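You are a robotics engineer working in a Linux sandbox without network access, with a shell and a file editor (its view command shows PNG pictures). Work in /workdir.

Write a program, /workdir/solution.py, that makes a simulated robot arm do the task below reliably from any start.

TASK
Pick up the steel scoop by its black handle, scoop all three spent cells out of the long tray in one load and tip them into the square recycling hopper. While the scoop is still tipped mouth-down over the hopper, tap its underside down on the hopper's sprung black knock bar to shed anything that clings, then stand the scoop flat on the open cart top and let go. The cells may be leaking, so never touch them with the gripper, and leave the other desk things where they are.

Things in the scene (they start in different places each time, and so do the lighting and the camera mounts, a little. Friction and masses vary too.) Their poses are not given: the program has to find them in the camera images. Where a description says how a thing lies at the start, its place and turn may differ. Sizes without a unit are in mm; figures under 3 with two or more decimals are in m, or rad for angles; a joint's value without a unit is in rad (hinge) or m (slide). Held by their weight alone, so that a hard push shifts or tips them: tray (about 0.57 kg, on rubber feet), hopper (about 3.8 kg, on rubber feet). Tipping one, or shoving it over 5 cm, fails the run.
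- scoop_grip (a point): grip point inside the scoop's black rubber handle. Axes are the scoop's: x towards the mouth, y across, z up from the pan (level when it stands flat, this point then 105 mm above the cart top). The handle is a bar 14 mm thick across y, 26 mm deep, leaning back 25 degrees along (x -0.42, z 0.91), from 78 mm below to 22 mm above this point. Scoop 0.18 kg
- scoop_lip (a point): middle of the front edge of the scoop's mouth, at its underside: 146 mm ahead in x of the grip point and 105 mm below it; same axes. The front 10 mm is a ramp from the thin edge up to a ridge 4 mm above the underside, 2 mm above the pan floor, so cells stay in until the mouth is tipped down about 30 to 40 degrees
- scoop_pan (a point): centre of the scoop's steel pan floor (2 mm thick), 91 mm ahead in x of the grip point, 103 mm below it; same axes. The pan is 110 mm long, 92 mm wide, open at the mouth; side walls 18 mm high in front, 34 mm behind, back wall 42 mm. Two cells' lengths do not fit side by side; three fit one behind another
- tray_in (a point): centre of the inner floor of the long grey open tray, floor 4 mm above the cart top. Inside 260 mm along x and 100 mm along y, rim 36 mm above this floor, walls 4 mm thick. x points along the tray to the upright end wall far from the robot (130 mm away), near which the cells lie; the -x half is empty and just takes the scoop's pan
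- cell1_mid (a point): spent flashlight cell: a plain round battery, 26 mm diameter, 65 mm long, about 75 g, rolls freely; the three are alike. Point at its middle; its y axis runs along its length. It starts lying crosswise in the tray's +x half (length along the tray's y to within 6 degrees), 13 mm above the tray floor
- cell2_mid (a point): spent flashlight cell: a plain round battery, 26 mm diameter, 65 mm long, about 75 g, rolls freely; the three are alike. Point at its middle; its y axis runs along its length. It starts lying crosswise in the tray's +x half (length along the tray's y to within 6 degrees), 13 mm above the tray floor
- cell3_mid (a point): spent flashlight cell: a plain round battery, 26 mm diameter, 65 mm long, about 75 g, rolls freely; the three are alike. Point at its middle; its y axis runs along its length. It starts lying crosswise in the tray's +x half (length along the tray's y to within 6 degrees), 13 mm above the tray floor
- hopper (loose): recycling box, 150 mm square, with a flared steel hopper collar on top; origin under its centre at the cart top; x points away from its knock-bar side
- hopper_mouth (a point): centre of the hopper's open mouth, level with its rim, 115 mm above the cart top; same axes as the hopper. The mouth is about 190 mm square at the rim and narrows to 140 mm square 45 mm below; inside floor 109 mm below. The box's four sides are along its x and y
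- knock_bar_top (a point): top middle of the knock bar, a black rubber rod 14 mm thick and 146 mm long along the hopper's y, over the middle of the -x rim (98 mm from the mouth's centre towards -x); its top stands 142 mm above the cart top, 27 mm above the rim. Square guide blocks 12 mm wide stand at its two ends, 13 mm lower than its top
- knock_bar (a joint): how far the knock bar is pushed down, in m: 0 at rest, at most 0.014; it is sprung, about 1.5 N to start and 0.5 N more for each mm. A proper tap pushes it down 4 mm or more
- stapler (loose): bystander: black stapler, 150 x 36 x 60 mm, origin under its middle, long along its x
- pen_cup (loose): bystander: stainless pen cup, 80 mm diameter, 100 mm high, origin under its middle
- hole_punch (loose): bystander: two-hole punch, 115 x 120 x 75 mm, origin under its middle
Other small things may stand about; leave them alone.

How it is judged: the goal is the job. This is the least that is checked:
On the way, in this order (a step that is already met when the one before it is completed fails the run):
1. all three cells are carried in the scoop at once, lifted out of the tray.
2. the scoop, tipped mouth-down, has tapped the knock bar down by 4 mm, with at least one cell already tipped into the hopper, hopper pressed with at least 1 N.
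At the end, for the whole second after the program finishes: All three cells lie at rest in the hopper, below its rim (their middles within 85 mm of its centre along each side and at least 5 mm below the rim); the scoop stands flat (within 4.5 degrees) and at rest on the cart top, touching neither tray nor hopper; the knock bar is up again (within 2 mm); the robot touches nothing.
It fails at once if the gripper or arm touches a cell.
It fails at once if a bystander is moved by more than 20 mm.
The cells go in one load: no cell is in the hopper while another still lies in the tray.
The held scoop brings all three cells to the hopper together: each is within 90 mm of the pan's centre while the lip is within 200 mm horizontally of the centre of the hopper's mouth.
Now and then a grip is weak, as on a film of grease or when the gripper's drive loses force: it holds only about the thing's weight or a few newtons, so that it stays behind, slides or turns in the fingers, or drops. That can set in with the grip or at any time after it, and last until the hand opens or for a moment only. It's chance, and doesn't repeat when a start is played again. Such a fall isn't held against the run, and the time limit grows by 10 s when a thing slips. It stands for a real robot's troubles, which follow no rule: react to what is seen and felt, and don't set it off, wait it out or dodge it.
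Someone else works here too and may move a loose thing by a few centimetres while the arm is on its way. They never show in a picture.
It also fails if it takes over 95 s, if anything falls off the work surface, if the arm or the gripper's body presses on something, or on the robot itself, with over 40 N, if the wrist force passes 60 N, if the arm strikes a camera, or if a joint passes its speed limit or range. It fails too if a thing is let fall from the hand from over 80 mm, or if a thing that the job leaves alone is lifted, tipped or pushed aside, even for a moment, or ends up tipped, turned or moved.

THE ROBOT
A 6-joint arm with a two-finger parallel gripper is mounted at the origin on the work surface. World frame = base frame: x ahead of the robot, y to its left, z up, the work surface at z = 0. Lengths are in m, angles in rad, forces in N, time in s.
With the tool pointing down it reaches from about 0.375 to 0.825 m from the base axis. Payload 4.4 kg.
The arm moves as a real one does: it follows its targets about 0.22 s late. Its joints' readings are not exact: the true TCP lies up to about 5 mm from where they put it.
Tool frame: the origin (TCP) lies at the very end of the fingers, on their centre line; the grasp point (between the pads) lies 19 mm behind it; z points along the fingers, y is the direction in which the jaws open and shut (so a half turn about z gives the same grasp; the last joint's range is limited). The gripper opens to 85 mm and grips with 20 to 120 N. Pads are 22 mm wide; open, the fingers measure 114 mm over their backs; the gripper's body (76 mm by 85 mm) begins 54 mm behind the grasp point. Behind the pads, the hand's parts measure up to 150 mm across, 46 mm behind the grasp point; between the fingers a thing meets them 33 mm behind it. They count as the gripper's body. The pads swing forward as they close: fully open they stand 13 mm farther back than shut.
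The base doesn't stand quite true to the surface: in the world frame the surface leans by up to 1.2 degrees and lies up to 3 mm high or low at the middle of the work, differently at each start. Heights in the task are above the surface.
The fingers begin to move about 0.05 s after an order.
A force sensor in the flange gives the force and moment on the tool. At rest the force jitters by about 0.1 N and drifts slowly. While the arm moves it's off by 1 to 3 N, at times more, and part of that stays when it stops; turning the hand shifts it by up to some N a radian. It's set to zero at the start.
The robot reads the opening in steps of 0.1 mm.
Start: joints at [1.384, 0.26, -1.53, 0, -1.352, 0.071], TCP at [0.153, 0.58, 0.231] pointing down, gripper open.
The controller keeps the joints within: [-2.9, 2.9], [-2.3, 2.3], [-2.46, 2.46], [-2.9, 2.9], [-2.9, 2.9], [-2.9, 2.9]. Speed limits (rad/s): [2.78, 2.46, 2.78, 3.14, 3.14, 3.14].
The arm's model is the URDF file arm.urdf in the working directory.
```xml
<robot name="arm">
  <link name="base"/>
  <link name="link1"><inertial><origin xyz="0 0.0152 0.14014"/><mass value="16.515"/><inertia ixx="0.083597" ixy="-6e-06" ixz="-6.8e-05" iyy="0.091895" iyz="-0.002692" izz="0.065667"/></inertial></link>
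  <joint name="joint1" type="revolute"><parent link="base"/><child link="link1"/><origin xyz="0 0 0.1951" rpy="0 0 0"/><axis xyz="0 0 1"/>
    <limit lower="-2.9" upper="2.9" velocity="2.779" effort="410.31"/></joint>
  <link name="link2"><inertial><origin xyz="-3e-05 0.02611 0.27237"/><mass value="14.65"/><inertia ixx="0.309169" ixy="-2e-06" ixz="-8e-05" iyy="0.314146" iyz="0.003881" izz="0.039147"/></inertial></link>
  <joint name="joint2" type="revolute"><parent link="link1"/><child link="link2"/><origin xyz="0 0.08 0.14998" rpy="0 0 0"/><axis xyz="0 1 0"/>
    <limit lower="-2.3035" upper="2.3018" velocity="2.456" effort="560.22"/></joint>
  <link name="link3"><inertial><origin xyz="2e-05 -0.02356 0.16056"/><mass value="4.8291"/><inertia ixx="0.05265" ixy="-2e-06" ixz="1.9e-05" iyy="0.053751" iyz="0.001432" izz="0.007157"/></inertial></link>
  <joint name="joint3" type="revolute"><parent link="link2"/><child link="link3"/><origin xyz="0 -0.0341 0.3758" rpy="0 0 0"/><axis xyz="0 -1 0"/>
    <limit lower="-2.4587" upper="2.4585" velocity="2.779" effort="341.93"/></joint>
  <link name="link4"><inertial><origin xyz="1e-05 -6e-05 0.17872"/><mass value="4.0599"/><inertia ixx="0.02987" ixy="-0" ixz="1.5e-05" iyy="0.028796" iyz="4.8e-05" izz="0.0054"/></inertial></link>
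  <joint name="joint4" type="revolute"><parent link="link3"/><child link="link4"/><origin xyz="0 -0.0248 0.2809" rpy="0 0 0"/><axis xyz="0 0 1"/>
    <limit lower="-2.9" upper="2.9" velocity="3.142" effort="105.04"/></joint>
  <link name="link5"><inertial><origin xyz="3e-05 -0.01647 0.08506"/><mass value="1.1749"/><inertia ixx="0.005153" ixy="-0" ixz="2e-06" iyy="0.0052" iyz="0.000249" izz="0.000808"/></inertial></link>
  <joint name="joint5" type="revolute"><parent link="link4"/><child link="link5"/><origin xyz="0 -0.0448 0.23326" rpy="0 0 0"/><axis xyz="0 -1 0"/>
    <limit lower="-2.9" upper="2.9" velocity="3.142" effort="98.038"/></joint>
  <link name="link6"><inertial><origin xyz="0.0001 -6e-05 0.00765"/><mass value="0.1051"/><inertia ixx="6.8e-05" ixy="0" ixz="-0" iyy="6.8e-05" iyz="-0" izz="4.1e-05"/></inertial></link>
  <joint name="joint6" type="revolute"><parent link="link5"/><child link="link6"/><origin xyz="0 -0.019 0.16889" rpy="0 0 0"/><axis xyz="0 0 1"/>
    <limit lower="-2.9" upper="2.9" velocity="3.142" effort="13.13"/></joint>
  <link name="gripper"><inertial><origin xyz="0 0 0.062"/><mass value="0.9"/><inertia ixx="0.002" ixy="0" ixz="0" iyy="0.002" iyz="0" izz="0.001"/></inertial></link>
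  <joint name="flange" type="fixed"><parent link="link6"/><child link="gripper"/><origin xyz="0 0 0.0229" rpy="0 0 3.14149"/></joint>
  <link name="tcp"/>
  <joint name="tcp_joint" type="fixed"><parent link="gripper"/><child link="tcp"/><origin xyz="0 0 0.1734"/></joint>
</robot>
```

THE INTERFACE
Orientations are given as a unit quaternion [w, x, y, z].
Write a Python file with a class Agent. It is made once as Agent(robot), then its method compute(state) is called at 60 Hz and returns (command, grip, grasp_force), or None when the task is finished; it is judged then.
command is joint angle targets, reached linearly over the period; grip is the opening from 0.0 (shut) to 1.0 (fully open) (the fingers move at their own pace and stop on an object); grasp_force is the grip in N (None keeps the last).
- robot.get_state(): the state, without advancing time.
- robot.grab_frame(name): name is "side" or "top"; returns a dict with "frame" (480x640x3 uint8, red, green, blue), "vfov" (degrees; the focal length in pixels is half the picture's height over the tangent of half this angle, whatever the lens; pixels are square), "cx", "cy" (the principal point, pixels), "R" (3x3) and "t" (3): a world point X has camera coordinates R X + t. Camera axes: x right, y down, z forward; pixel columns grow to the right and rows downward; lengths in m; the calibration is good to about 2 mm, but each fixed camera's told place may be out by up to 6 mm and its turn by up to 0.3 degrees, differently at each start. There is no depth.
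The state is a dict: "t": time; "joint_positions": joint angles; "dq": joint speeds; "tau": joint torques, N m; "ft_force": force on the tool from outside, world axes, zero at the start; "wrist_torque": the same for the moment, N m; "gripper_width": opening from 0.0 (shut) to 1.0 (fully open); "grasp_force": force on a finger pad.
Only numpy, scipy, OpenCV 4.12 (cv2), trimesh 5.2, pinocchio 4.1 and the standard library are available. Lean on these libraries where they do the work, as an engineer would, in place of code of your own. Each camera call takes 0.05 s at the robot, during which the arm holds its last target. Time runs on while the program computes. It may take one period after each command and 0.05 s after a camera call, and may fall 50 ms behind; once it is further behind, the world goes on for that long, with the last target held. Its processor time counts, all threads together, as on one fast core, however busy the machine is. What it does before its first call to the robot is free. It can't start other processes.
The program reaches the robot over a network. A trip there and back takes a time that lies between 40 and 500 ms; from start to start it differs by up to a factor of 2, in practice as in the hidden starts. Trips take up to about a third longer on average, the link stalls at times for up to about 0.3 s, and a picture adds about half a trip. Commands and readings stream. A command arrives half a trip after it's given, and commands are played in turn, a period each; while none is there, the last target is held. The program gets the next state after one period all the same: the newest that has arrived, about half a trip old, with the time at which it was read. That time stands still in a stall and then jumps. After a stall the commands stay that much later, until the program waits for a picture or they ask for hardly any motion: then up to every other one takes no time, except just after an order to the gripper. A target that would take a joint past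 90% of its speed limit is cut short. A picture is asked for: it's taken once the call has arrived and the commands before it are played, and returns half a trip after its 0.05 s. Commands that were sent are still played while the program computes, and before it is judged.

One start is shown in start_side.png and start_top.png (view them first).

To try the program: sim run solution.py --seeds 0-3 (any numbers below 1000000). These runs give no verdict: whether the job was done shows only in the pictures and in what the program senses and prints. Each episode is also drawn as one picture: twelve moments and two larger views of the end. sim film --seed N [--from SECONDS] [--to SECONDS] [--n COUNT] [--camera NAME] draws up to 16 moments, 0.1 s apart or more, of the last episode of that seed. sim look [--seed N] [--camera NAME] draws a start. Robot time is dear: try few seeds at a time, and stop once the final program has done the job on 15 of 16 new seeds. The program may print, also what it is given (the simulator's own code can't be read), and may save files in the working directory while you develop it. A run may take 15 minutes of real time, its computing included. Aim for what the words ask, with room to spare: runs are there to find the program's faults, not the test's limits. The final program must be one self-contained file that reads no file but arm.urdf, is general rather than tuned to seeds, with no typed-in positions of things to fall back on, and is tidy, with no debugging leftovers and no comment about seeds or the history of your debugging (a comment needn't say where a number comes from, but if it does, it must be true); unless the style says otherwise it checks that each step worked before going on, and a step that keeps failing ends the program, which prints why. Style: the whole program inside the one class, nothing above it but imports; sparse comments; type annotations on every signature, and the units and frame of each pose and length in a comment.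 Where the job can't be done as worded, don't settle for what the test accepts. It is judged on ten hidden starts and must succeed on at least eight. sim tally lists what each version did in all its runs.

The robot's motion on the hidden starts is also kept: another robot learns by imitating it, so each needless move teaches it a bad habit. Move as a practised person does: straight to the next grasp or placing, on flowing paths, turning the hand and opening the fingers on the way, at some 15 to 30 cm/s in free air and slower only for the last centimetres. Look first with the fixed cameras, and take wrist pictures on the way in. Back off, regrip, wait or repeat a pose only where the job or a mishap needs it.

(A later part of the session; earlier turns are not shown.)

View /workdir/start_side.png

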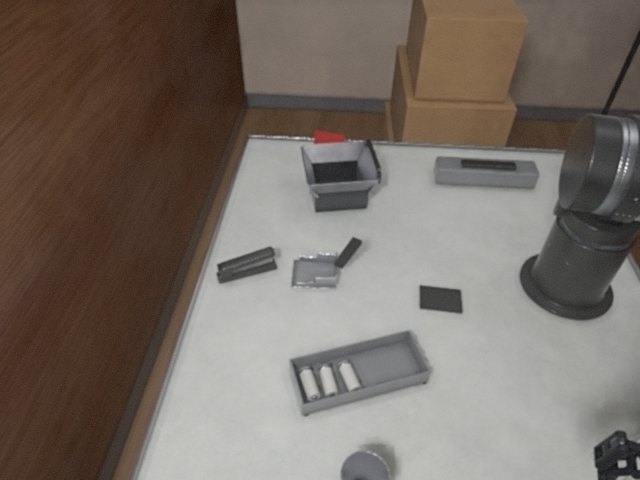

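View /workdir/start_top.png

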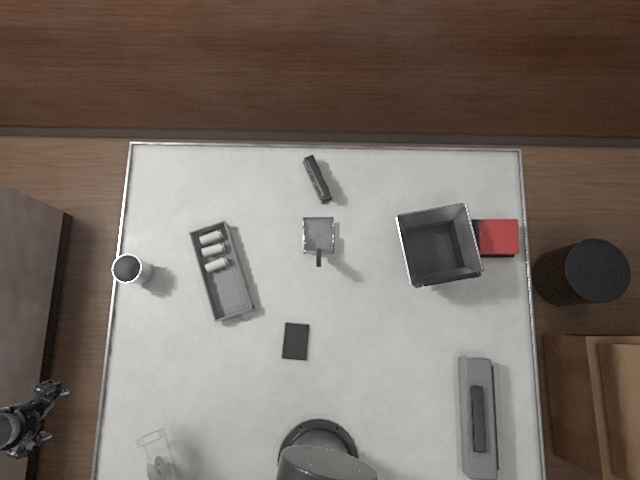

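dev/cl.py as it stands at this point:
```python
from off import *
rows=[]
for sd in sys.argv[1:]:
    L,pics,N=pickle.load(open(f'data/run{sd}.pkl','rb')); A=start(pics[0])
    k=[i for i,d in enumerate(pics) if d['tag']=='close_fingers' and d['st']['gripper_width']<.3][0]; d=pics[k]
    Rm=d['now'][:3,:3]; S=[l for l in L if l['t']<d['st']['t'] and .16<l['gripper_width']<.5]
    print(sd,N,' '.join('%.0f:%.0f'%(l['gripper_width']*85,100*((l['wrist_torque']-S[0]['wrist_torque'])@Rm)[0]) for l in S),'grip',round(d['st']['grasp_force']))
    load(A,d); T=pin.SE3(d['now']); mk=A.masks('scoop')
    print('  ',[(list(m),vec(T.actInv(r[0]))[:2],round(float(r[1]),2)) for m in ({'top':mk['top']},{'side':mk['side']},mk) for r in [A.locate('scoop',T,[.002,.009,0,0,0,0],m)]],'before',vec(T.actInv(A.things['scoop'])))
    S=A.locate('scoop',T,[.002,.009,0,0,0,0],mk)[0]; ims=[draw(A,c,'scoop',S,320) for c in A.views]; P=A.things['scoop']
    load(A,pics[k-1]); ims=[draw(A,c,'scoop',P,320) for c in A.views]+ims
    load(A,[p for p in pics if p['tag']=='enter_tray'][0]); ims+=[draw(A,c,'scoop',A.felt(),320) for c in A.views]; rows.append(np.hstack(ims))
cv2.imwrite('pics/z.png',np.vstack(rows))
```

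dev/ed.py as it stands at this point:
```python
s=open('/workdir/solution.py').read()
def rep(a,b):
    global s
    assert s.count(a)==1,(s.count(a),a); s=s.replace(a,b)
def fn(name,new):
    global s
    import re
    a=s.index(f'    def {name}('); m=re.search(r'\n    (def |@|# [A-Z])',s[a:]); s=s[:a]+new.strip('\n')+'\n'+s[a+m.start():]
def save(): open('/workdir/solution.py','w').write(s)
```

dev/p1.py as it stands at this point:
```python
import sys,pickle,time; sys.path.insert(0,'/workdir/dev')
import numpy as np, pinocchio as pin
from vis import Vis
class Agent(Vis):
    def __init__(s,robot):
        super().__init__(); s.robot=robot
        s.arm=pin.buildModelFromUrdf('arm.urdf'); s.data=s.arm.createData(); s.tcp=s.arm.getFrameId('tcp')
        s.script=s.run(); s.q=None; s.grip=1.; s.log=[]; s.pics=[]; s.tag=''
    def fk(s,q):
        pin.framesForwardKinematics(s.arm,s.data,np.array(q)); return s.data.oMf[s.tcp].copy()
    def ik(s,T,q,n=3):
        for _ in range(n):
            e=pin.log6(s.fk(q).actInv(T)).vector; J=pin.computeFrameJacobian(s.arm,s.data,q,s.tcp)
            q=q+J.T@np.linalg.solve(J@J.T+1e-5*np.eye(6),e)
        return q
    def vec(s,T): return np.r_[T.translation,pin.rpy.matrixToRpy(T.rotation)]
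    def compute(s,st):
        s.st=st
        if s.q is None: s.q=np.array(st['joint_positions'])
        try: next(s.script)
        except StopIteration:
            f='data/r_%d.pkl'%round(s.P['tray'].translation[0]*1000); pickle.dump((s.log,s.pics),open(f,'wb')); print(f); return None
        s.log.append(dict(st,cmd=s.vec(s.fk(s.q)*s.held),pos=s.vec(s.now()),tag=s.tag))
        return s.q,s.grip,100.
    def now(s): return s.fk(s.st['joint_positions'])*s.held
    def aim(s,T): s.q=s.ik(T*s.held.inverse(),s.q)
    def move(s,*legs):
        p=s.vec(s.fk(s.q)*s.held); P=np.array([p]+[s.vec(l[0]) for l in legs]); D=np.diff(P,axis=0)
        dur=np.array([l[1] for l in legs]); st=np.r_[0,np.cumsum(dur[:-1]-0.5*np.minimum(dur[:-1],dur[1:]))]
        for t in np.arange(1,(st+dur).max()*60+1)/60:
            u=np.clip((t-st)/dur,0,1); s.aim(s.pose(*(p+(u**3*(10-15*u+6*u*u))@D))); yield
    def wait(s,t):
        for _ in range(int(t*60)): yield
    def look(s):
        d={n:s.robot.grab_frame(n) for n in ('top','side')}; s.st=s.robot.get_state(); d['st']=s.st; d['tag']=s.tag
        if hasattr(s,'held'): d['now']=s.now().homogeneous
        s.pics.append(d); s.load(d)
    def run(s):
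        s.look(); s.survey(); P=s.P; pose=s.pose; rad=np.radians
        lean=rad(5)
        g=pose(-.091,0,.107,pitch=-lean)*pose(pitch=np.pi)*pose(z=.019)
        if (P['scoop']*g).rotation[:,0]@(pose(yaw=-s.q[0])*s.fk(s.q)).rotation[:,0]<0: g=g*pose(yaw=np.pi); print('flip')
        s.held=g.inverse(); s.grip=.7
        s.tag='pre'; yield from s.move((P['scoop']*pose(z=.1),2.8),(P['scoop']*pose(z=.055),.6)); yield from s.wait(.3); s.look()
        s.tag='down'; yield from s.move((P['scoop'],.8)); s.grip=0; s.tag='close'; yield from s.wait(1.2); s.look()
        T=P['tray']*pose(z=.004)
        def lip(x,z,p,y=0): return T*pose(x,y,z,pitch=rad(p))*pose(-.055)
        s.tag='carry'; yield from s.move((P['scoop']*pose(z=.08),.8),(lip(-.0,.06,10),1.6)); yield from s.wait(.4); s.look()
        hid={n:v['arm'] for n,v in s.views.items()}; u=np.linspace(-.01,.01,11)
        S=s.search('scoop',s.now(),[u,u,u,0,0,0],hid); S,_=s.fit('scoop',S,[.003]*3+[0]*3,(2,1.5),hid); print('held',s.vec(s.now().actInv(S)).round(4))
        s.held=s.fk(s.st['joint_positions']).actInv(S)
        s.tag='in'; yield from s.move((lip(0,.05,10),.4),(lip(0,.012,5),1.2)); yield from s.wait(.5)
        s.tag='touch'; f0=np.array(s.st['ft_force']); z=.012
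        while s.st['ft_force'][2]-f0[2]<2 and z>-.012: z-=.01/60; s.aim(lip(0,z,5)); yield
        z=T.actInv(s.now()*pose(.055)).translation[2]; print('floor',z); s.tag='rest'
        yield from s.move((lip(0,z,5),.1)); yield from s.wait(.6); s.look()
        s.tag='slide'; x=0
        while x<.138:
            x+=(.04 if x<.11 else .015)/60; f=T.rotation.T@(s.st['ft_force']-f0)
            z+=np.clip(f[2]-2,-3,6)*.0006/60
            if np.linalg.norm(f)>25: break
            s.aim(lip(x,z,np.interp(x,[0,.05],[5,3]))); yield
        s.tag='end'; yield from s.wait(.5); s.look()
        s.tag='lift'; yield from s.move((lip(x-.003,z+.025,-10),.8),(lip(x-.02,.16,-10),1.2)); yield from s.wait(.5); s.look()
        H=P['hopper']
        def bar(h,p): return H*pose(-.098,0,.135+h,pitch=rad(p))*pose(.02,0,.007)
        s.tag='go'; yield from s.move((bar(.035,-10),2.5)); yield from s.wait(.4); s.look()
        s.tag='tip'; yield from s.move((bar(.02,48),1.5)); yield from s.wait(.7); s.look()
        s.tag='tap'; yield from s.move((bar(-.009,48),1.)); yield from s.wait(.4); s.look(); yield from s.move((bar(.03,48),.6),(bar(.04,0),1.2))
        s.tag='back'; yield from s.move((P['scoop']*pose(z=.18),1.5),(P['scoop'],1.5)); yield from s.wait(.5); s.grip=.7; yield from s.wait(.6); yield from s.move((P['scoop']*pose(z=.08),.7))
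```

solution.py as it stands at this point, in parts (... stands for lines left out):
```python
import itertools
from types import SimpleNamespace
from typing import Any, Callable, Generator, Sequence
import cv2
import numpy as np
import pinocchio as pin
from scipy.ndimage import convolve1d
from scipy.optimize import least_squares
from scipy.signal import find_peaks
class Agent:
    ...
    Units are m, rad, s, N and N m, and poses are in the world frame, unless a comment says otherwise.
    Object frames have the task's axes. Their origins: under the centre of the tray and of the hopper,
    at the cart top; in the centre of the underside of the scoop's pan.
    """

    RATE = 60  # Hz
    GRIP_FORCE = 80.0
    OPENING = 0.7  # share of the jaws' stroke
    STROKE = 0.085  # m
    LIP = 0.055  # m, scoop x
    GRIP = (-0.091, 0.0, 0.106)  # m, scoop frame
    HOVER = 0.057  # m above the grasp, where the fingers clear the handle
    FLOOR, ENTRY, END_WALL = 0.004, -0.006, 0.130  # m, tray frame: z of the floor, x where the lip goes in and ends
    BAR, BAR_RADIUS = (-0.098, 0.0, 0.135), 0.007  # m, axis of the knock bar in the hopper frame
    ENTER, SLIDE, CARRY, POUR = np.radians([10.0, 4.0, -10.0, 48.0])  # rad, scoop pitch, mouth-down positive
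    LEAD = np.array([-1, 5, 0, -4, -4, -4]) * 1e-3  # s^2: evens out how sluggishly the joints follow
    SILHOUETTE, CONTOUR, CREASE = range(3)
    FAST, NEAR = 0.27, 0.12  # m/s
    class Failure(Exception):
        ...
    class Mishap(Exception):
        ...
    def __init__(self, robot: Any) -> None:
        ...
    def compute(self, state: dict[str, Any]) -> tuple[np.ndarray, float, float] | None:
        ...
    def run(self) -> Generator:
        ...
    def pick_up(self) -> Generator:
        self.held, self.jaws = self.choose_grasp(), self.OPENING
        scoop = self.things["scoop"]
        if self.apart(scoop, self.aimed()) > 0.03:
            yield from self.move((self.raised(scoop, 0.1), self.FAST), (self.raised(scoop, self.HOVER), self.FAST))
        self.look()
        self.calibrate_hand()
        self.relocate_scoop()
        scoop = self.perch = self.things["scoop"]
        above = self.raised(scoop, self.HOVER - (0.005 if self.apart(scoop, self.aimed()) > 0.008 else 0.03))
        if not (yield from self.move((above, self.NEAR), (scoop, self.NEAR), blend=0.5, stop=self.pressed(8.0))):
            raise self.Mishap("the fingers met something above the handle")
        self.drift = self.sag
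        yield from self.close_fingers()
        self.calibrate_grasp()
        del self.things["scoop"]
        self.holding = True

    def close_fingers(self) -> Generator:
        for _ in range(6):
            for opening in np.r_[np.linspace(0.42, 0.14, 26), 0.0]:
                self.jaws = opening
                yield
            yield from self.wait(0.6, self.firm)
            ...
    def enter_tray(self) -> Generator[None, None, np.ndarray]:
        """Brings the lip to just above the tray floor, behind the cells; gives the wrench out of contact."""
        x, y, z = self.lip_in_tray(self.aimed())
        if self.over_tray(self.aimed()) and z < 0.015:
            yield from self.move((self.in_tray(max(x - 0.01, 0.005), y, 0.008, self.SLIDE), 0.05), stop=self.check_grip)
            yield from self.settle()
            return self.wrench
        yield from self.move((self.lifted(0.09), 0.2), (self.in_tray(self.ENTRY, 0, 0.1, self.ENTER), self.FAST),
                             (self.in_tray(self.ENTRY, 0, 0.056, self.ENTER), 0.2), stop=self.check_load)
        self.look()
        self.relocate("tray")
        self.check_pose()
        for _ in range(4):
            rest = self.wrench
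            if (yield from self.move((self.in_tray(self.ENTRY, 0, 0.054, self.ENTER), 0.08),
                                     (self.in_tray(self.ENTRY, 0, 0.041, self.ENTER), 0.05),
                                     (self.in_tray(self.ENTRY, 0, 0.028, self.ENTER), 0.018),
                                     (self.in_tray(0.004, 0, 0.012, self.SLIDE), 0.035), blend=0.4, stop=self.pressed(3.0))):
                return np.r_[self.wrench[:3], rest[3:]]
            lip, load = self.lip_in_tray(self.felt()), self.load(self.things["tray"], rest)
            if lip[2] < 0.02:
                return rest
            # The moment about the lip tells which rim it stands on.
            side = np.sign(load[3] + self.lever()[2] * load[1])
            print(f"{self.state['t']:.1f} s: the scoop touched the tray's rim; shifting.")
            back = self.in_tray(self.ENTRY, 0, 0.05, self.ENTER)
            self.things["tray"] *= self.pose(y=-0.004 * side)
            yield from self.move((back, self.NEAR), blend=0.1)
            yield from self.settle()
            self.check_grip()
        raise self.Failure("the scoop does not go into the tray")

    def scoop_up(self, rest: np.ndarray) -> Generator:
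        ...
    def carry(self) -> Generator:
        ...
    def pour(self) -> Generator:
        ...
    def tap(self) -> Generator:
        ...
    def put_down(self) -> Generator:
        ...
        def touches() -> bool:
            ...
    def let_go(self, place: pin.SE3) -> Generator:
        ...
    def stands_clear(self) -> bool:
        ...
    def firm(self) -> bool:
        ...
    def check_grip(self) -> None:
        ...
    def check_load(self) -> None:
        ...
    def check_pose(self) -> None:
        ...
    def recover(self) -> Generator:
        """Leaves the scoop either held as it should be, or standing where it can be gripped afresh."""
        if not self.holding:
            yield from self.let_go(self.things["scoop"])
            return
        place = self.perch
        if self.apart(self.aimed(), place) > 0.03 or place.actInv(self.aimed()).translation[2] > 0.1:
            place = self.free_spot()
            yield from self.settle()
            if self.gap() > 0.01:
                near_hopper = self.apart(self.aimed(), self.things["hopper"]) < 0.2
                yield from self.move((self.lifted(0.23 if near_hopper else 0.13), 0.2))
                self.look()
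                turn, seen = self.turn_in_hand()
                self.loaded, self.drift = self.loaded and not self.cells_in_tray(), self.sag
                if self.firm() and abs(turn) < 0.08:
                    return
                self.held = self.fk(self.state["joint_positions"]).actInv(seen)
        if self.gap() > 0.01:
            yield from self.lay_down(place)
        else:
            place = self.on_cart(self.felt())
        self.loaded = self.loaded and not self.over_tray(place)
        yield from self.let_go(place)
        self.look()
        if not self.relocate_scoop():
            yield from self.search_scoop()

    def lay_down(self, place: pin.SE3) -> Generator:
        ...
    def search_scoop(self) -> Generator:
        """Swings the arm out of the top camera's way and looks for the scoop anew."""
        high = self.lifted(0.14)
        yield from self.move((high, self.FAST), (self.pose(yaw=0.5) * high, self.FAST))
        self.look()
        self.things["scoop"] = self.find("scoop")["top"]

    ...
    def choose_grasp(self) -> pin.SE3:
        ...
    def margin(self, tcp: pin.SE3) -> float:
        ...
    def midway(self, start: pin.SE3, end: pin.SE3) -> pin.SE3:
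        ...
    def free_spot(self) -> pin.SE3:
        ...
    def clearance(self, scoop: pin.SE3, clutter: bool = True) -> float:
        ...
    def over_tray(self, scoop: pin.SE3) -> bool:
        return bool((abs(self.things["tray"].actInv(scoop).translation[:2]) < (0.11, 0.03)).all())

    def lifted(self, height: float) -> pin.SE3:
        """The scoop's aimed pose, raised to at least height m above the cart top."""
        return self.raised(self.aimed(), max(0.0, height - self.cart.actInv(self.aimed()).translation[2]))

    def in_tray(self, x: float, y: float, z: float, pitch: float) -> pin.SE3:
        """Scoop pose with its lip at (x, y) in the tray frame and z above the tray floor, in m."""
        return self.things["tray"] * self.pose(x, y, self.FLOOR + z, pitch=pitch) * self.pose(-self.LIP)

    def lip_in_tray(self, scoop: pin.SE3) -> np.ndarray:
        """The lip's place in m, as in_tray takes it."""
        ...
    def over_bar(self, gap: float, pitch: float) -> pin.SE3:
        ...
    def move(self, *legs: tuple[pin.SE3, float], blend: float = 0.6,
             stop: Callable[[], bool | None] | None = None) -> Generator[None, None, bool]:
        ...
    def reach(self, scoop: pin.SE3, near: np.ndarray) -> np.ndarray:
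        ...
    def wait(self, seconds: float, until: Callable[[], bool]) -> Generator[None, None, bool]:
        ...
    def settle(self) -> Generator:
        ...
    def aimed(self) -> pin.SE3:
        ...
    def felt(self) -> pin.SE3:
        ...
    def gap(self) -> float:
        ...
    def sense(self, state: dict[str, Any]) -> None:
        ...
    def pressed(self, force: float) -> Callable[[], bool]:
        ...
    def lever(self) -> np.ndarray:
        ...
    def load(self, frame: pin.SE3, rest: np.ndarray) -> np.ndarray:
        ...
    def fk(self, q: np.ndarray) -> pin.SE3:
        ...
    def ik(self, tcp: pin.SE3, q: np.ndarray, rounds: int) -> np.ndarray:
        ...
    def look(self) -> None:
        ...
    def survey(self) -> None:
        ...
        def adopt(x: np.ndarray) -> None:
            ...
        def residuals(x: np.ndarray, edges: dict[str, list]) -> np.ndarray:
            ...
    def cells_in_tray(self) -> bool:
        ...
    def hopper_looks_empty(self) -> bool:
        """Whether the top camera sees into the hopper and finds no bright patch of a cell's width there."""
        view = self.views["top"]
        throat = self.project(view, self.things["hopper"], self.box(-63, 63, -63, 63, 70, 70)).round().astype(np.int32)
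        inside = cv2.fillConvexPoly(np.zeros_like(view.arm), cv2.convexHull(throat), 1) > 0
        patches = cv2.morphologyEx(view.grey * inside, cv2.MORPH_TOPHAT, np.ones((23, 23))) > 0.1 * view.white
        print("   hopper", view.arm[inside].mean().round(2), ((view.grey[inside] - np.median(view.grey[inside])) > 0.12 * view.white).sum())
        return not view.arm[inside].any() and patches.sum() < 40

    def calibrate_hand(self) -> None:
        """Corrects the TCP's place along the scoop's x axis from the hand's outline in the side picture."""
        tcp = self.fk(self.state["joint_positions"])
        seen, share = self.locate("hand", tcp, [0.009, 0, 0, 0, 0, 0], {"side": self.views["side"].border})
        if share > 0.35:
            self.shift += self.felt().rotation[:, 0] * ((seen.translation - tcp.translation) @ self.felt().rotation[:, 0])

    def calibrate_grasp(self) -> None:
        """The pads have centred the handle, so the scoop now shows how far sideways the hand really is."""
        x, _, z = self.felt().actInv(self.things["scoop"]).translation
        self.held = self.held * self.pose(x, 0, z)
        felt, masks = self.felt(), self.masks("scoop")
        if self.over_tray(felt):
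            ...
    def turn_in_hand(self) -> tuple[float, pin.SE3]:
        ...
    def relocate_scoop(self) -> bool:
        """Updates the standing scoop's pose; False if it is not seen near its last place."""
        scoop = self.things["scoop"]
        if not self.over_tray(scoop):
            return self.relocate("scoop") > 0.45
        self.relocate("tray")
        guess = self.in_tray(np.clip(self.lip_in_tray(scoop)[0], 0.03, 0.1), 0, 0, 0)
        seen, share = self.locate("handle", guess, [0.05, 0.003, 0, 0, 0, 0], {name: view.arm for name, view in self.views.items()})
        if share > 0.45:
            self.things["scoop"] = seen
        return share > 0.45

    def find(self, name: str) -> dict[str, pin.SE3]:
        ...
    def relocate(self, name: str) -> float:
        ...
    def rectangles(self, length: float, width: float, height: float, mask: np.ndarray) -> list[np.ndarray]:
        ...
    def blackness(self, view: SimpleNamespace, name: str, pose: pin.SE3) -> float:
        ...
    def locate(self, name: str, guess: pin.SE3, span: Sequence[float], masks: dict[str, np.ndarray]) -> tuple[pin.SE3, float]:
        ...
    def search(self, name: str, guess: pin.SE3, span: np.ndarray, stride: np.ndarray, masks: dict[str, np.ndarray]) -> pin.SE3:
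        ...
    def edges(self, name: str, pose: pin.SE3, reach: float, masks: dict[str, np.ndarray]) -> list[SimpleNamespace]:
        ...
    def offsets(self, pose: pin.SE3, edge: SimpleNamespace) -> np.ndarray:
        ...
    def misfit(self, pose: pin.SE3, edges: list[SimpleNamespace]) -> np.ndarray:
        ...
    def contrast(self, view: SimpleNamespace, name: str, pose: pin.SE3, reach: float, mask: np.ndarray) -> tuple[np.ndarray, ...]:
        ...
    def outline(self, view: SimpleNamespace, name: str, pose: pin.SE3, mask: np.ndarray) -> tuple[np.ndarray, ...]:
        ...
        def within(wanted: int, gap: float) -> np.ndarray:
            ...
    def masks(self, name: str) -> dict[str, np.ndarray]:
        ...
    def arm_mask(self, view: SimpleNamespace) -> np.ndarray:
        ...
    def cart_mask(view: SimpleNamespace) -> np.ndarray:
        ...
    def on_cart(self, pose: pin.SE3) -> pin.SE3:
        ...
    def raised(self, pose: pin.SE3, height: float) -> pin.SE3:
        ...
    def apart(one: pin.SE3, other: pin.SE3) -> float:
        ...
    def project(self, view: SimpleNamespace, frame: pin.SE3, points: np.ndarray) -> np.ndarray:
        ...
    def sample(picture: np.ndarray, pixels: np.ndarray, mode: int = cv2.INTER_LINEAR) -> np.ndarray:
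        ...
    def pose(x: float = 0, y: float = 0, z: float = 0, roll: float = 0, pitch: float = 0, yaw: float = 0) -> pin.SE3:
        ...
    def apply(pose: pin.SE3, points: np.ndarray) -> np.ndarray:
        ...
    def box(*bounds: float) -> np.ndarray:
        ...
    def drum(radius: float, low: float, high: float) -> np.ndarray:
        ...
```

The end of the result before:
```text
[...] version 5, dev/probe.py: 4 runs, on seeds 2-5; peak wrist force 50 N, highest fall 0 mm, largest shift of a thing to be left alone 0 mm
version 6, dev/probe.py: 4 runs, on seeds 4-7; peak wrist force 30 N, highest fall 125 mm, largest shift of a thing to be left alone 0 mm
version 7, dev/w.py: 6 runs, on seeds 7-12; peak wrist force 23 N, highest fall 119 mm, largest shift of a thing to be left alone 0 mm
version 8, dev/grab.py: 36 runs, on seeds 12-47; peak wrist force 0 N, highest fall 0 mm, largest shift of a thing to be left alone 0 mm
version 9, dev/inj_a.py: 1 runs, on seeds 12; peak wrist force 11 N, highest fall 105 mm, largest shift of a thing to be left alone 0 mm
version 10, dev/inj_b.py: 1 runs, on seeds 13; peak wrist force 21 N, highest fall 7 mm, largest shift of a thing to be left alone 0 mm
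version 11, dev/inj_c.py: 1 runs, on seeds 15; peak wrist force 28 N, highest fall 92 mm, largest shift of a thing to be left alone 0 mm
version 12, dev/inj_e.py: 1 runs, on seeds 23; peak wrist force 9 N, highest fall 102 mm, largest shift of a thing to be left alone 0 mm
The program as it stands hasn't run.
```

```bash
cd /workdir && cat dev/off.py; python3 dev/cl.py 4 5 6 7 8 9 10 11 12 13 15 23 2>&1 | cut -c1-420
```

```text
import os; os.environ["OMP_NUM_THREADS"]=os.environ["OPENBLAS_NUM_THREADS"]="1"
import sys,pickle,time,numpy as np,cv2,pinocchio as pin
sys.path.insert(0,'/workdir'); from solution import Agent
np.set_printoptions(suppress=True,linewidth=200,precision=3)
class R:
    def __init__(s,d): s.d=d
    def grab_frame(s,n): return s.d[n]
    def get_state(s): return s.d['st']
def start(d):
    A=Agent(R(d)); A.survey(); return A
def load(A,d):
    A.robot.d=d; A.shift=d.get('shift',np.zeros(3)); A.look()
    if d.get('things'): A.held=pin.SE3(d['held']); A.holding=d['holding']; A.things={k:pin.SE3(v) for k,v in d['things'].items()}
def draw(A,c,name,T,size=330,r=None):
    v=A.views[c]; allp=A.project(v,T,np.vstack(A.parts[name])); mk=A.masks(name)
    m=(allp.max(0)+allp.min(0))/2; r=r or (allp.max(0)-allp.min(0)).max()/2+8; k=size/2/r
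    M=np.array([[k,0,size/2-k*m[0]],[0,k,size/2-k*m[1]]]); im=A.robot.d[c]['frame'][...,::-1].copy(); im[...,0]=np.clip(im[...,0]+30.*v.arm,0,255)
    im=cv2.warpAffine(im,M,(size,size),flags=cv2.INTER_CUBIC)
    e=A.edges(name,T,2,mk)[list(A.views).index(c)]
    for p,q,w in zip(A.project(v,T,e.points),e.pixels,e.weight):
        if w>.3: cv2.circle(im,(M@[*q,1]).round().astype(int).tolist(),1,(0,255,0),-1)
    for p in A.project(v,T,A.outline(v,name,T,v.arm)[0]): cv2.circle(im,(M@[*p,1]).round().astype(int).tolist(),1,(0,0,255),-1)
    return im
def vec(T): return np.r_[T.translation*1e3,np.degrees(pin.rpy.matrixToRpy(T.rotation))].round(1)
if __name__=='__main__':
    rows=[]
    for i in range(12):
        t=time.process_time(); A=start(pickle.load(open(f'data/s{i}.pkl','rb'))); t1=time.process_time(); h=A.choose_grasp()
        print(i,round(t1-t,2),round(time.process_time()-t1,2),[vec(T)[[0,1,2,5]] for T in A.things.values()],vec(A.cart)[3:5],vec(A.trim['top'])[2],vec(h.inverse())[3:])
        rows.append(np.hstack([draw(A,c,n,A.things[n]) for n in A.things for c in A.views]))
    for k in range(2): cv2.imwrite(f'pics/fit{k}.png',np.vstack(rows[6*k:6*k+6]))
4 {'sag00': 0.008, 'walls': [np.float64(2.9735068896744923), np.float64(-4.6300615923777375)], 'sag10': 0.011, 'sag01': 0.036} 41:0 39:2 36:1 34:1 31:1 29:1 26:2 24:2 22:2 21:3 20:3 19:3 18:2 17:3 16:2 15:1 14:37 14:-14 grip 78
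   [(['top'], array([ 1.5, -3.6]), 0.75), (['side'], array([-0.9, -0.9]), 0.49), (['top', 'side'], array([ 0.1, -3.4]), 0.7)] before [-0.9 -0.4 -1.3 -0.1  0.1 -0. ]
5 {'sag00': 0.013, 'walls': [np.float64(4.669888151627592), np.float64(-2.902253198642254)], 'sag10': 0.009, 'sag01': 0.02} 41:0 39:-3 36:-3 34:-4 31:-2 30:-3 26:-5 24:-4 22:13 21:-4 20:-3 19:-3 18:-3 17:-3 16:-5 15:-8 14:44 14:13 grip 78
   [(['top'], array([ 2.8, -6.6]), 0.67), (['side'], array([ 0.5, -3.9]), 0.76), (['top', 'side'], array([-1. , -4.8]), 0.7)] before [-1.  -0.  -1.2 -0.   0.1  0. ]
6 {'sag00': 0.005, 'walls': [np.float64(3.9709392003627157), np.float64(-4.088614637909986)], 'sag10': 0.025, 'sag01': 0.021} 41:0 40:1 38:1 35:-0 33:-1 30:-1 28:2 25:1 22:-1 21:1 20:1 19:0 18:2 17:-0 16:20 15:3 15:8 grip 78
   [(['top'], array([ 1.4, -2.4]), 0.81), (['side'], array([-0.2, -0.2]), 0.8), (['top', 'side'], array([-0.1, -1.3]), 0.82)] before [-0.7 -0.1 -1.1 -0.   0.1  0. ]
7 {'sag00': 0.008, 'sag10': 0.042, 'sag01': 0.025} 40:0 38:-0 35:1 33:-1 30:1 26:-1 25:-0 22:1 21:0 20:-1 19:-1 18:-0 17:1 16:1 15:-1 15:5 14:51 grip 78
   [(['top'], array([ 1.4, -3. ]), 0.7), (['side'], array([-0.3, -1.5]), 0.85), (['top', 'side'], array([ 0.1, -2.1]), 0.81)] before [-0.6 -0.6 -1.2 -0.1  0.1  0. ]
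8 {'sag00': 0.001, 'sag10': 0.036, 'sag01': 0.049} 41:0 38:0 36:2 34:1 30:1 29:1 26:0 24:24 22:3 21:8 20:14 19:13 18:14 17:13 16:12 15:12 15:26 14:41 grip 11
   [(['top'], array([ 3.1, -4.9]), 0.66), (['side'], array([ 0.6, -0.2]), 0.56), (['top', 'side'], array([ 1.7, -4.8]), 0.65)] before [-0.3 -0.1 -0.7 -0.   0.1  0. ]
9 {'sag00': 0.001, 'sag10': 0.03, 'sag01': 0.006} 41:0 39:2 36:1 34:-0 31:1 29:1 26:1 24:1 23:1 21:2 20:0 19:0 18:1 17:10 16:1 15:11 14:26 14:47 grip 78
   [(['top'], array([ 1.4, -3.1]), 0.63), (['side'], array([ 0.5, -0.3]), 0.64), (['top', 'side'], array([ 0.4, -1.1]), 0.66)] before [-0.3  0.   0.1  0.  -0.  -0. ]
10 {'sag00': 0.012, 'sag10': 0.062, 'sag01': 0.031} 41:0 39:-1 36:-1 34:0 33:-0 30:0 28:0 24:1 22:0 21:0 20:0 19:1 18:-0 17:-1 16:16 15:1 15:1 grip 78
   [(['top'], array([ 0.3, -1.4]), 0.78), (['side'], array([-0.1, -0.5]), 0.72), (['top', 'side'], array([ 0. , -0.9]), 0.79)] before [-0.6 -0.1 -0.7 -0.   0.1  0. ]
11 {'sag00': 0.01, 'sag10': 0.034, 'sag01': 0.002} 40:0 38:-1 35:-1 33:-1 31:-1 28:-1 25:0 24:0 22:-1 20:-1 19:-2 18:0 17:5 17:-1 16:-1 15:-1 14:38 14:52 grip 78
   [(['top'], array([ 1.4, -3.4]), 0.77), (['side'], array([-1.1, -3.3]), 0.69), (['top', 'side'], array([-0.1, -3.3]), 0.77)] before [-0.8 -0.2 -1.1 -0.   0.1  0. ]
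12 {'sag00': 0.043, 'sag10': 0.038, 'sag01': 0.005} 40:0 38:0 35:1 33:0 30:1 28:0 25:1 23:25 21:1 20:5 19:0 18:1 17:2 16:3 15:3 15:65 14:45 grip 78
   [(['top'], array([ 3.1, -6.8]), 0.71), (['side'], array([ 2. , -7.3]), 0.63), (['top', 'side'], array([ 2.9, -7. ]), 0.68)] before [-0.7  0.  -0.8 -0.   0.1  0. ]
13 {'sag00': 0.005} 40:0 38:-1 36:-1 33:0 30:0 28:0 25:2 23:0 21:1 20:0 19:1 18:-0 17:13 16:9 15:10 15:10 14:37 grip 78
   [(['top'], array([ 1.8, -0.6]), 0.6), (['side'], array([-0.2, -2.9]), 0.77), (['top', 'side'], array([ 0.7, -2.6]), 0.75)] before [ 0.4 -0.2  1.  -0.  -0.1 -0. ]
15 {'sag00': 0.008, 'sag10': 0.011, 'sag01': 0.009} 41:0 39:-0 36:0 35:0 31:0 30:0 28:0 25:-0 23:2 21:0 20:-0 19:-1 18:-1 17:0 16:-1 15:-0 15:10 grip 78
   [(['top'], array([3.2, 1.6]), 0.61), (['side'], array([0.4, 1.6]), 0.71), (['top', 'side'], array([1.6, 1.6]), 0.73)] before [-0.3  1.  -1.   0.   0.1  0.1]
23 {'sag00': 0.006, 'sag10': 0.054, 'sag01': 0.043} 41:0 39:-0 36:0 34:-1 33:-0 30:0 26:-1 24:-1 22:-1 21:-0 20:-1 19:1 18:-1 17:1 16:-0 15:0 14:0 grip 78
   [(['top'], array([-0.5, -7.9]), 0.69), (['side'], array([-0.5, -0.2]), 0.56), (['top', 'side'], array([-0.5, -0.3]), 0.57)] before [-1.1  0.4 -1.5  0.1  0.1 -0. ]
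```

```bash
cd /workdir/dev && cat > /tmp/e.py <<'EOF'
import sys; sys.path.insert(0,'/workdir/dev')
from ed import *
rep("OPENING = 0.7 ","OPENING = 0.6 ")
rep("""        yield from self.close_fingers()
        self.calibrate_grasp()
""","""        pushed = yield from self.close_fingers()
        self.calibrate_grasp(pushed)
""")
fn('close_fingers','''
    def close_fingers(self) -> Generator[None, None, float]:
        """Grips the handle; gives how far in m along the scoop's y axis the first pad to touch has pushed it."""
        pushed, rest, ahead = 0.0, self.wrench[3:], self.felt().rotation[:, 0]
        for _ in range(6):
            for opening in itertools.chain(np.linspace(0.42, 0.14, 26), [0.0], (0.0 for _ in self.wait(0.6, self.firm))):
                twist = (self.state["wrist_torque"] - rest) @ ahead
                if not pushed and abs(twist) > 0.1:
                    pushed = np.sign(twist) * (0.014 - self.gap()) / 2
                self.jaws = opening
                yield
            self.look()
            if self.firm():
                return pushed
            if not 0.01 < self.gap() < 0.017:
                raise self.Mishap("the fingers missed the handle")
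            print(f"{self.state['t']:.1f} s: the grip is weak; gripping again.")
            self.jaws = self.OPENING
            yield from self.wait(0.8, lambda: self.gap() > 0.035)
        raise self.Failure("the gripper does not hold the handle firmly")
''')
fn('calibrate_grasp','''
    def calibrate_grasp(self, pushed: float) -> None:
        """The pads have centred the handle by pushed m, so the scoop now shows how far sideways the hand really is."""
        x, y, z = self.felt().actInv(self.things["scoop"]).translation
        self.held = self.held * self.pose(x, 0, z)
        felt, masks = self.felt(), self.masks("scoop")
        if self.over_tray(felt):
            return
        by_touch = self.locate("scoop", felt * self.pose(y=y + pushed), [0.002, 0.003, 0, 0, 0, 0], masks)
        by_sight = self.locate("scoop", felt, [0.002, 0.01, 0, 0, 0, 0], masks)
        seen, share = by_sight if by_sight[1] > by_touch[1] + 0.15 else by_touch
        if self.apart(seen, felt) > 0.004:  # pushed this far, the scoop tips and is caught a little high
            seen, share = self.locate("scoop", seen, [0.002, 0.003, 0.005, 0, 0, 0], masks)
        if share < max(0.3, self.locate("scoop", seen, [0.03, 0.002, 0, 0, 0, 0], masks)[1] - 0.15):
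            raise self.Mishap("the scoop is not where the hand should hold it")
        _, y, z = felt.actInv(seen).translation
        self.shift += felt.rotation[:, 1] * y
        self.held = self.held * self.pose(z=z)
''')
rep("""        patches = cv2.morphologyEx(view.grey * inside, cv2.MORPH_TOPHAT, np.ones((23, 23))) > 0.1 * view.white
        print("   hopper", view.arm[inside].mean().round(2), ((view.grey[inside] - np.median(view.grey[inside])) > 0.12 * view.white).sum())
        return not view.arm[inside].any() and patches.sum() < 40
""","""        bright = view.grey[inside] - np.median(view.grey[inside]) > 0.12 * view.white
        return not view.arm[inside].any() and bright.sum() < 40
""")
rep("finds no bright patch of a cell's width there","finds nothing there as bright as a cell")
rep("""        guess = self.in_tray(np.clip(self.lip_in_tray(scoop)[0], 0.03, 0.1), 0, 0, 0)
        seen, share = self.locate("handle", guess, [0.05, 0.003, 0, 0, 0, 0], {name: view.arm for name, view in self.views.items()})
        if share > 0.45:
""","""        masks = {name: view.arm for name, view in self.views.items()}
        seen, share = self.locate("handle", self.in_tray(0.06, 0, 0, 0), [0.075, 0.003, 0, 0, 0, 0], masks)
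        if share > 0.45:
""")
rep("""        self.things["scoop"] = self.find("scoop")["top"]
""","""        if not self.relocate_scoop():
            self.things["scoop"] = self.find("scoop")["top"]
""")
rep("self.move((self.lifted(0.09), 0.2),","self.move((self.lifted_off(), 0.2),")
rep('''    def in_tray(self''','''    def lifted_off(self) -> pin.SE3:
        """The scoop's pose just off the cart, drawn out from under the hopper's flare if it stands there."""
        hopper, scoop = self.things["hopper"], self.lifted(0.09)
        pan = np.mgrid[-0.055:0.056:0.011, -0.046:0.047:0.0115, 0:1].reshape(3, -1).T  # m, scoop frame
        overlap = 0.108 - abs(self.apply(hopper.actInv(scoop), pan)[:, :2]).max(1).min()
        away = (scoop.translation - hopper.translation)[:2] / self.apart(scoop, hopper)
        return self.pose(*1.4 * max(overlap, 0) * away) * scoop

    def in_tray(self''')
save()
EOF
python3 /tmp/e.py; cat > /workdir/dev/clr.py <<'EOF'
from off import *
pan=np.mgrid[-0.055:0.056:0.011, -0.046:0.047:0.0115, 0:0.02:0.018].reshape(3,-1).T
for i in range(48):
    d=pickle.load(open(f'data/s{i}.pkl','rb')); A=start(d); A.held=A.choose_grasp(); S=A.things['scoop']
    A.target=A.ik(S*A.held.inverse(),np.array([0,.3,-1.7,0,-1.1,0]),30); off=A.apart(A.lifted_off(),S)
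    h=t=c=9
    for _ in A.move((A.lifted_off(),.2),(A.in_tray(A.ENTRY,0,.1,A.ENTER),A.FAST),(A.in_tray(A.ENTRY,0,.056,A.ENTER),.2)):
        T=A.aimed(); p=A.apply(A.things['hopper'].actInv(T),pan); h=min(h,(abs(p[:,:2]).max(1)-np.interp(p[:,2],[.05,.095],[.075,.096])).min())
        p=A.apply(A.things['tray'].actInv(T),pan); t=min(t,np.linalg.norm(np.maximum(abs(p)-[.136,.056,.04],0),axis=1).min())
        if len(A.clutter): c=min(c,np.hypot(*(A.clutter-T.translation[:2]).T).min())
    print(i,'off %.0f hop %.0f tray %.0f clutter %.0f'%(off*1e3,h*1e3,t*1e3,c*1e3),[vec(T)[[0,1,5]].round() for T in A.things.values()])
EOF
cd /workdir; python3 dev/clr.py
```

```text
0 off 0 hop 86 tray 20 clutter 126 [array([560., 338.,   8.]), array([ 429., -298.,  -31.]), array([514., 102.,   4.])]
1 off 0 hop 88 tray 20 clutter 139 [array([ 610., -178.,   -3.]), array([472., 322.,  19.]), array([552.,  59.,   8.])]
2 off 0 hop 117 tray 20 clutter 125 [array([610., 251., -15.]), array([ 452., -350.,  -33.]), array([612., -17.,  -8.])]
3 off 0 hop 159 tray 20 clutter 130 [array([ 540., -334.,  -12.]), array([479., 259.,   5.]), array([571., -30.,  -2.])]
4 off 0 hop 82 tray 20 clutter 160 [array([620., 136., -12.]), array([ 520., -283.,  -10.]), array([562., -79., -19.])]
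5 off 0 hop 130 tray 20 clutter 139 [array([ 648., -221.,  -16.]), array([502., 350.,   2.]), array([506.,  95.,  14.])]
6 off 0 hop 96 tray 20 clutter 120 [array([521., 324.,  -6.]), array([ 416., -208.,    0.]), array([622.,  74.,   2.])]
7 off 0 hop 87 tray 20 clutter 129 [array([ 502., -200.,   11.]), array([553., 267.,  -2.]), array([573.,  62., -22.])]
8 off 0 hop 46 tray 20 clutter 133 [array([487., 187.,  -4.]), array([ 424., -196.,    7.]), array([528.,  -6., -12.])]
9 off 0 hop 38 tray 20 clutter 174 [array([ 611., -213.,   15.]), array([588., 212.,  -2.]), array([543., -47.,   6.])]
10 off 0 hop 193 tray 20 clutter 124 [array([495., 303.,  12.]), array([ 520., -225.,  -16.]), array([582., -27.,   1.])]
11 off 0 hop 96 tray 20 clutter 119 [array([526., 314., -13.]), array([ 399., -327.,  -20.]), array([640.,  48.,  -7.])]
12 off 0 hop 166 tray 20 clutter 87 [array([ 619., -278.,  -13.]), array([444., 334.,   3.]), array([645.,  31., -11.])]
13 off 5 hop 16 tray 20 clutter 105 [array([ 656., -137.,  -17.]), array([482., 277.,  -2.]), array([646.,  49.,  22.])]
14 off 0 hop 126 tray 20 clutter 96 [array([ 614., -320.,    8.]), array([494., 149.,   9.]), array([631., -50.,   5.])]
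15 off 0 hop 112 tray 20 clutter 108 [array([679., 227.,  -5.]), array([ 500., -174.,   -5.]), array([608., -36.,  17.])]
16 off 0 hop 108 tray 20 clutter 130 [array([ 534., -187.,   12.]), array([488., 218.,  -1.]), array([556.,  72.,   7.])]
17 off 0 hop 104 tray 20 clutter 164 [array([510., 280.,   4.]), array([ 509., -254.,   -5.]), array([526.,  31.,  16.])]
18 off 0 hop 215 tray 20 clutter 115 [array([ 457., -304.,    2.]), array([519., 289.,  -4.]), array([548.,  65.,  24.])]
19 off 0 hop 81 tray 20 clutter 109 [array([ 430., -327.,    1.]), array([458., 311.,  -6.]), array([ 537., -105.,   -4.])]
20 off 0 hop 168 tray 20 clutter 124 [array([ 508., -297.,   17.]), array([488., 191.,   0.]), array([556.,  36.,  15.])]
21 off 0 hop 59 tray 20 clutter 93 [array([643., 218., -13.]), array([ 428., -204.,   -7.]), array([630.,  16.,  -9.])]
22 off 0 hop 70 tray 20 clutter 137 [array([ 458., -216.,   12.]), array([545., 203.,  -6.]), array([660.,   4.,   8.])]
23 off 0 hop 32 tray 20 clutter 140 [array([482., 286., -10.]), array([ 478., -270.,  -10.]), array([571.,  83.,  28.])]
24 off 0 hop 34 tray 20 clutter 92 [array([ 619., -175.,  -14.]), array([495., 334.,   5.]), array([630.,   7., -24.])]
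25 off 0 hop 113 tray 20 clutter 234 [array([431., 344.,  10.]), array([ 442., -259.,  -13.]), array([513.,  98.,   3.])]
26 off 0 hop 217 tray 20 clutter 159 [array([573., 331., -11.]), array([ 556., -258.,    4.]), array([547., -41.,  16.])]
27 off 0 hop 204 tray 20 clutter 106 [array([ 446., -310.,  -10.]), array([459., 183.,  -4.]), array([602.,  31.,  20.])]
28 off 0 hop 184 tray 20 clutter 154 [array([643., 288.,  16.]), array([ 497., -297.,  -23.]), array([567., -87.,  -7.])]
29 off 0 hop 156 tray 20 clutter 94 [array([464., 328.,  -4.]), array([ 403., -243.,  -14.]), array([642.,  10.,  12.])]
30 off 0 hop 311 tray 20 clutter 123 [array([509., 370., -13.]), array([ 505., -328.,   -5.]), array([ 523., -104.,    4.])]
31 off 0 hop 56 tray 20 clutter 118 [array([ 486., -240.,  -11.]), array([543., 289.,   4.]), array([634., -69.,  -7.])]
32 off 0 hop 156 tray 20 clutter 130 [array([ 442., -334.,    6.]), array([513., 239.,  -2.]), array([535., -19.,  23.])]
33 off 0 hop 133 tray 20 clutter 86 [array([ 591., -250.,    2.]), array([460., 196., -14.]), array([651.,  35.,  16.])]
34 off 0 hop 165 tray 20 clutter 145 [array([444., 333.,  14.]), array([ 430., -216.,   -3.]), array([510.,  17., -16.])]
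35 off 0 hop 67 tray 20 clutter 235 [array([ 487., -329.,   14.]), array([446., 304.,  23.]), array([556., -98.,   5.])]
36 off 0 hop 23 tray 20 clutter 143 [array([520., 189.,  13.]), array([ 494., -253.,   -4.]), array([562.,  22.,  -0.])]
37 off 0 hop 63 tray 20 clutter 64 [array([ 480., -329.,  -15.]), array([446., 217.,   2.]), array([ 509., -124.,  -10.])]
38 off 0 hop 178 tray 20 clutter 165 [array([507., 300.,   0.]), array([ 425., -324.,  -12.]), array([504., -32., -26.])]
39 off 0 hop 31 tray 20 clutter 119 [array([ 610., -251.,   -9.]), array([494., 316.,   1.]), array([604., -67.,   9.])]
40 off 0 hop 158 tray 20 clutter 109 [array([ 461., -344.,   -6.]), array([474., 281.,  -7.]), array([517., -46., -15.])]
41 off 0 hop 51 tray 20 clutter 156 [array([651., 301.,   4.]), array([ 488., -131.,   12.]), array([584., 106.,   7.])]
42 off 0 hop 195 tray 20 clutter 115 [array([585., 338.,  10.]), array([ 424., -180.,   11.]), array([628.,  -7.,  -4.])]
43 off 0 hop 198 tray 20 clutter 99 [array([548., 256.,  -8.]), array([ 492., -288.,    9.]), array([ 614., -101.,    5.])]
44 off 0 hop 90 tray 20 clutter 120 [array([551., 318.,  -5.]), array([ 560., -284.,   18.]), array([518.,  88.,   7.])]
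45 off 0 hop 81 tray 20 clutter 134 [array([508., 161.,   3.]), array([ 536., -267.,   10.]), array([584., -68., -18.])]
46 off 0 hop 119 tray 20 clutter 136 [array([552., 342.,  10.]), array([ 512., -294.,   -2.]), array([576.,  84.,  14.])]
47 off 0 hop 90 tray 20 clutter 134 [array([520., 209.,  12.]), array([ 554., -222.,  -10.]), array([611., -21.,  -8.])]
```

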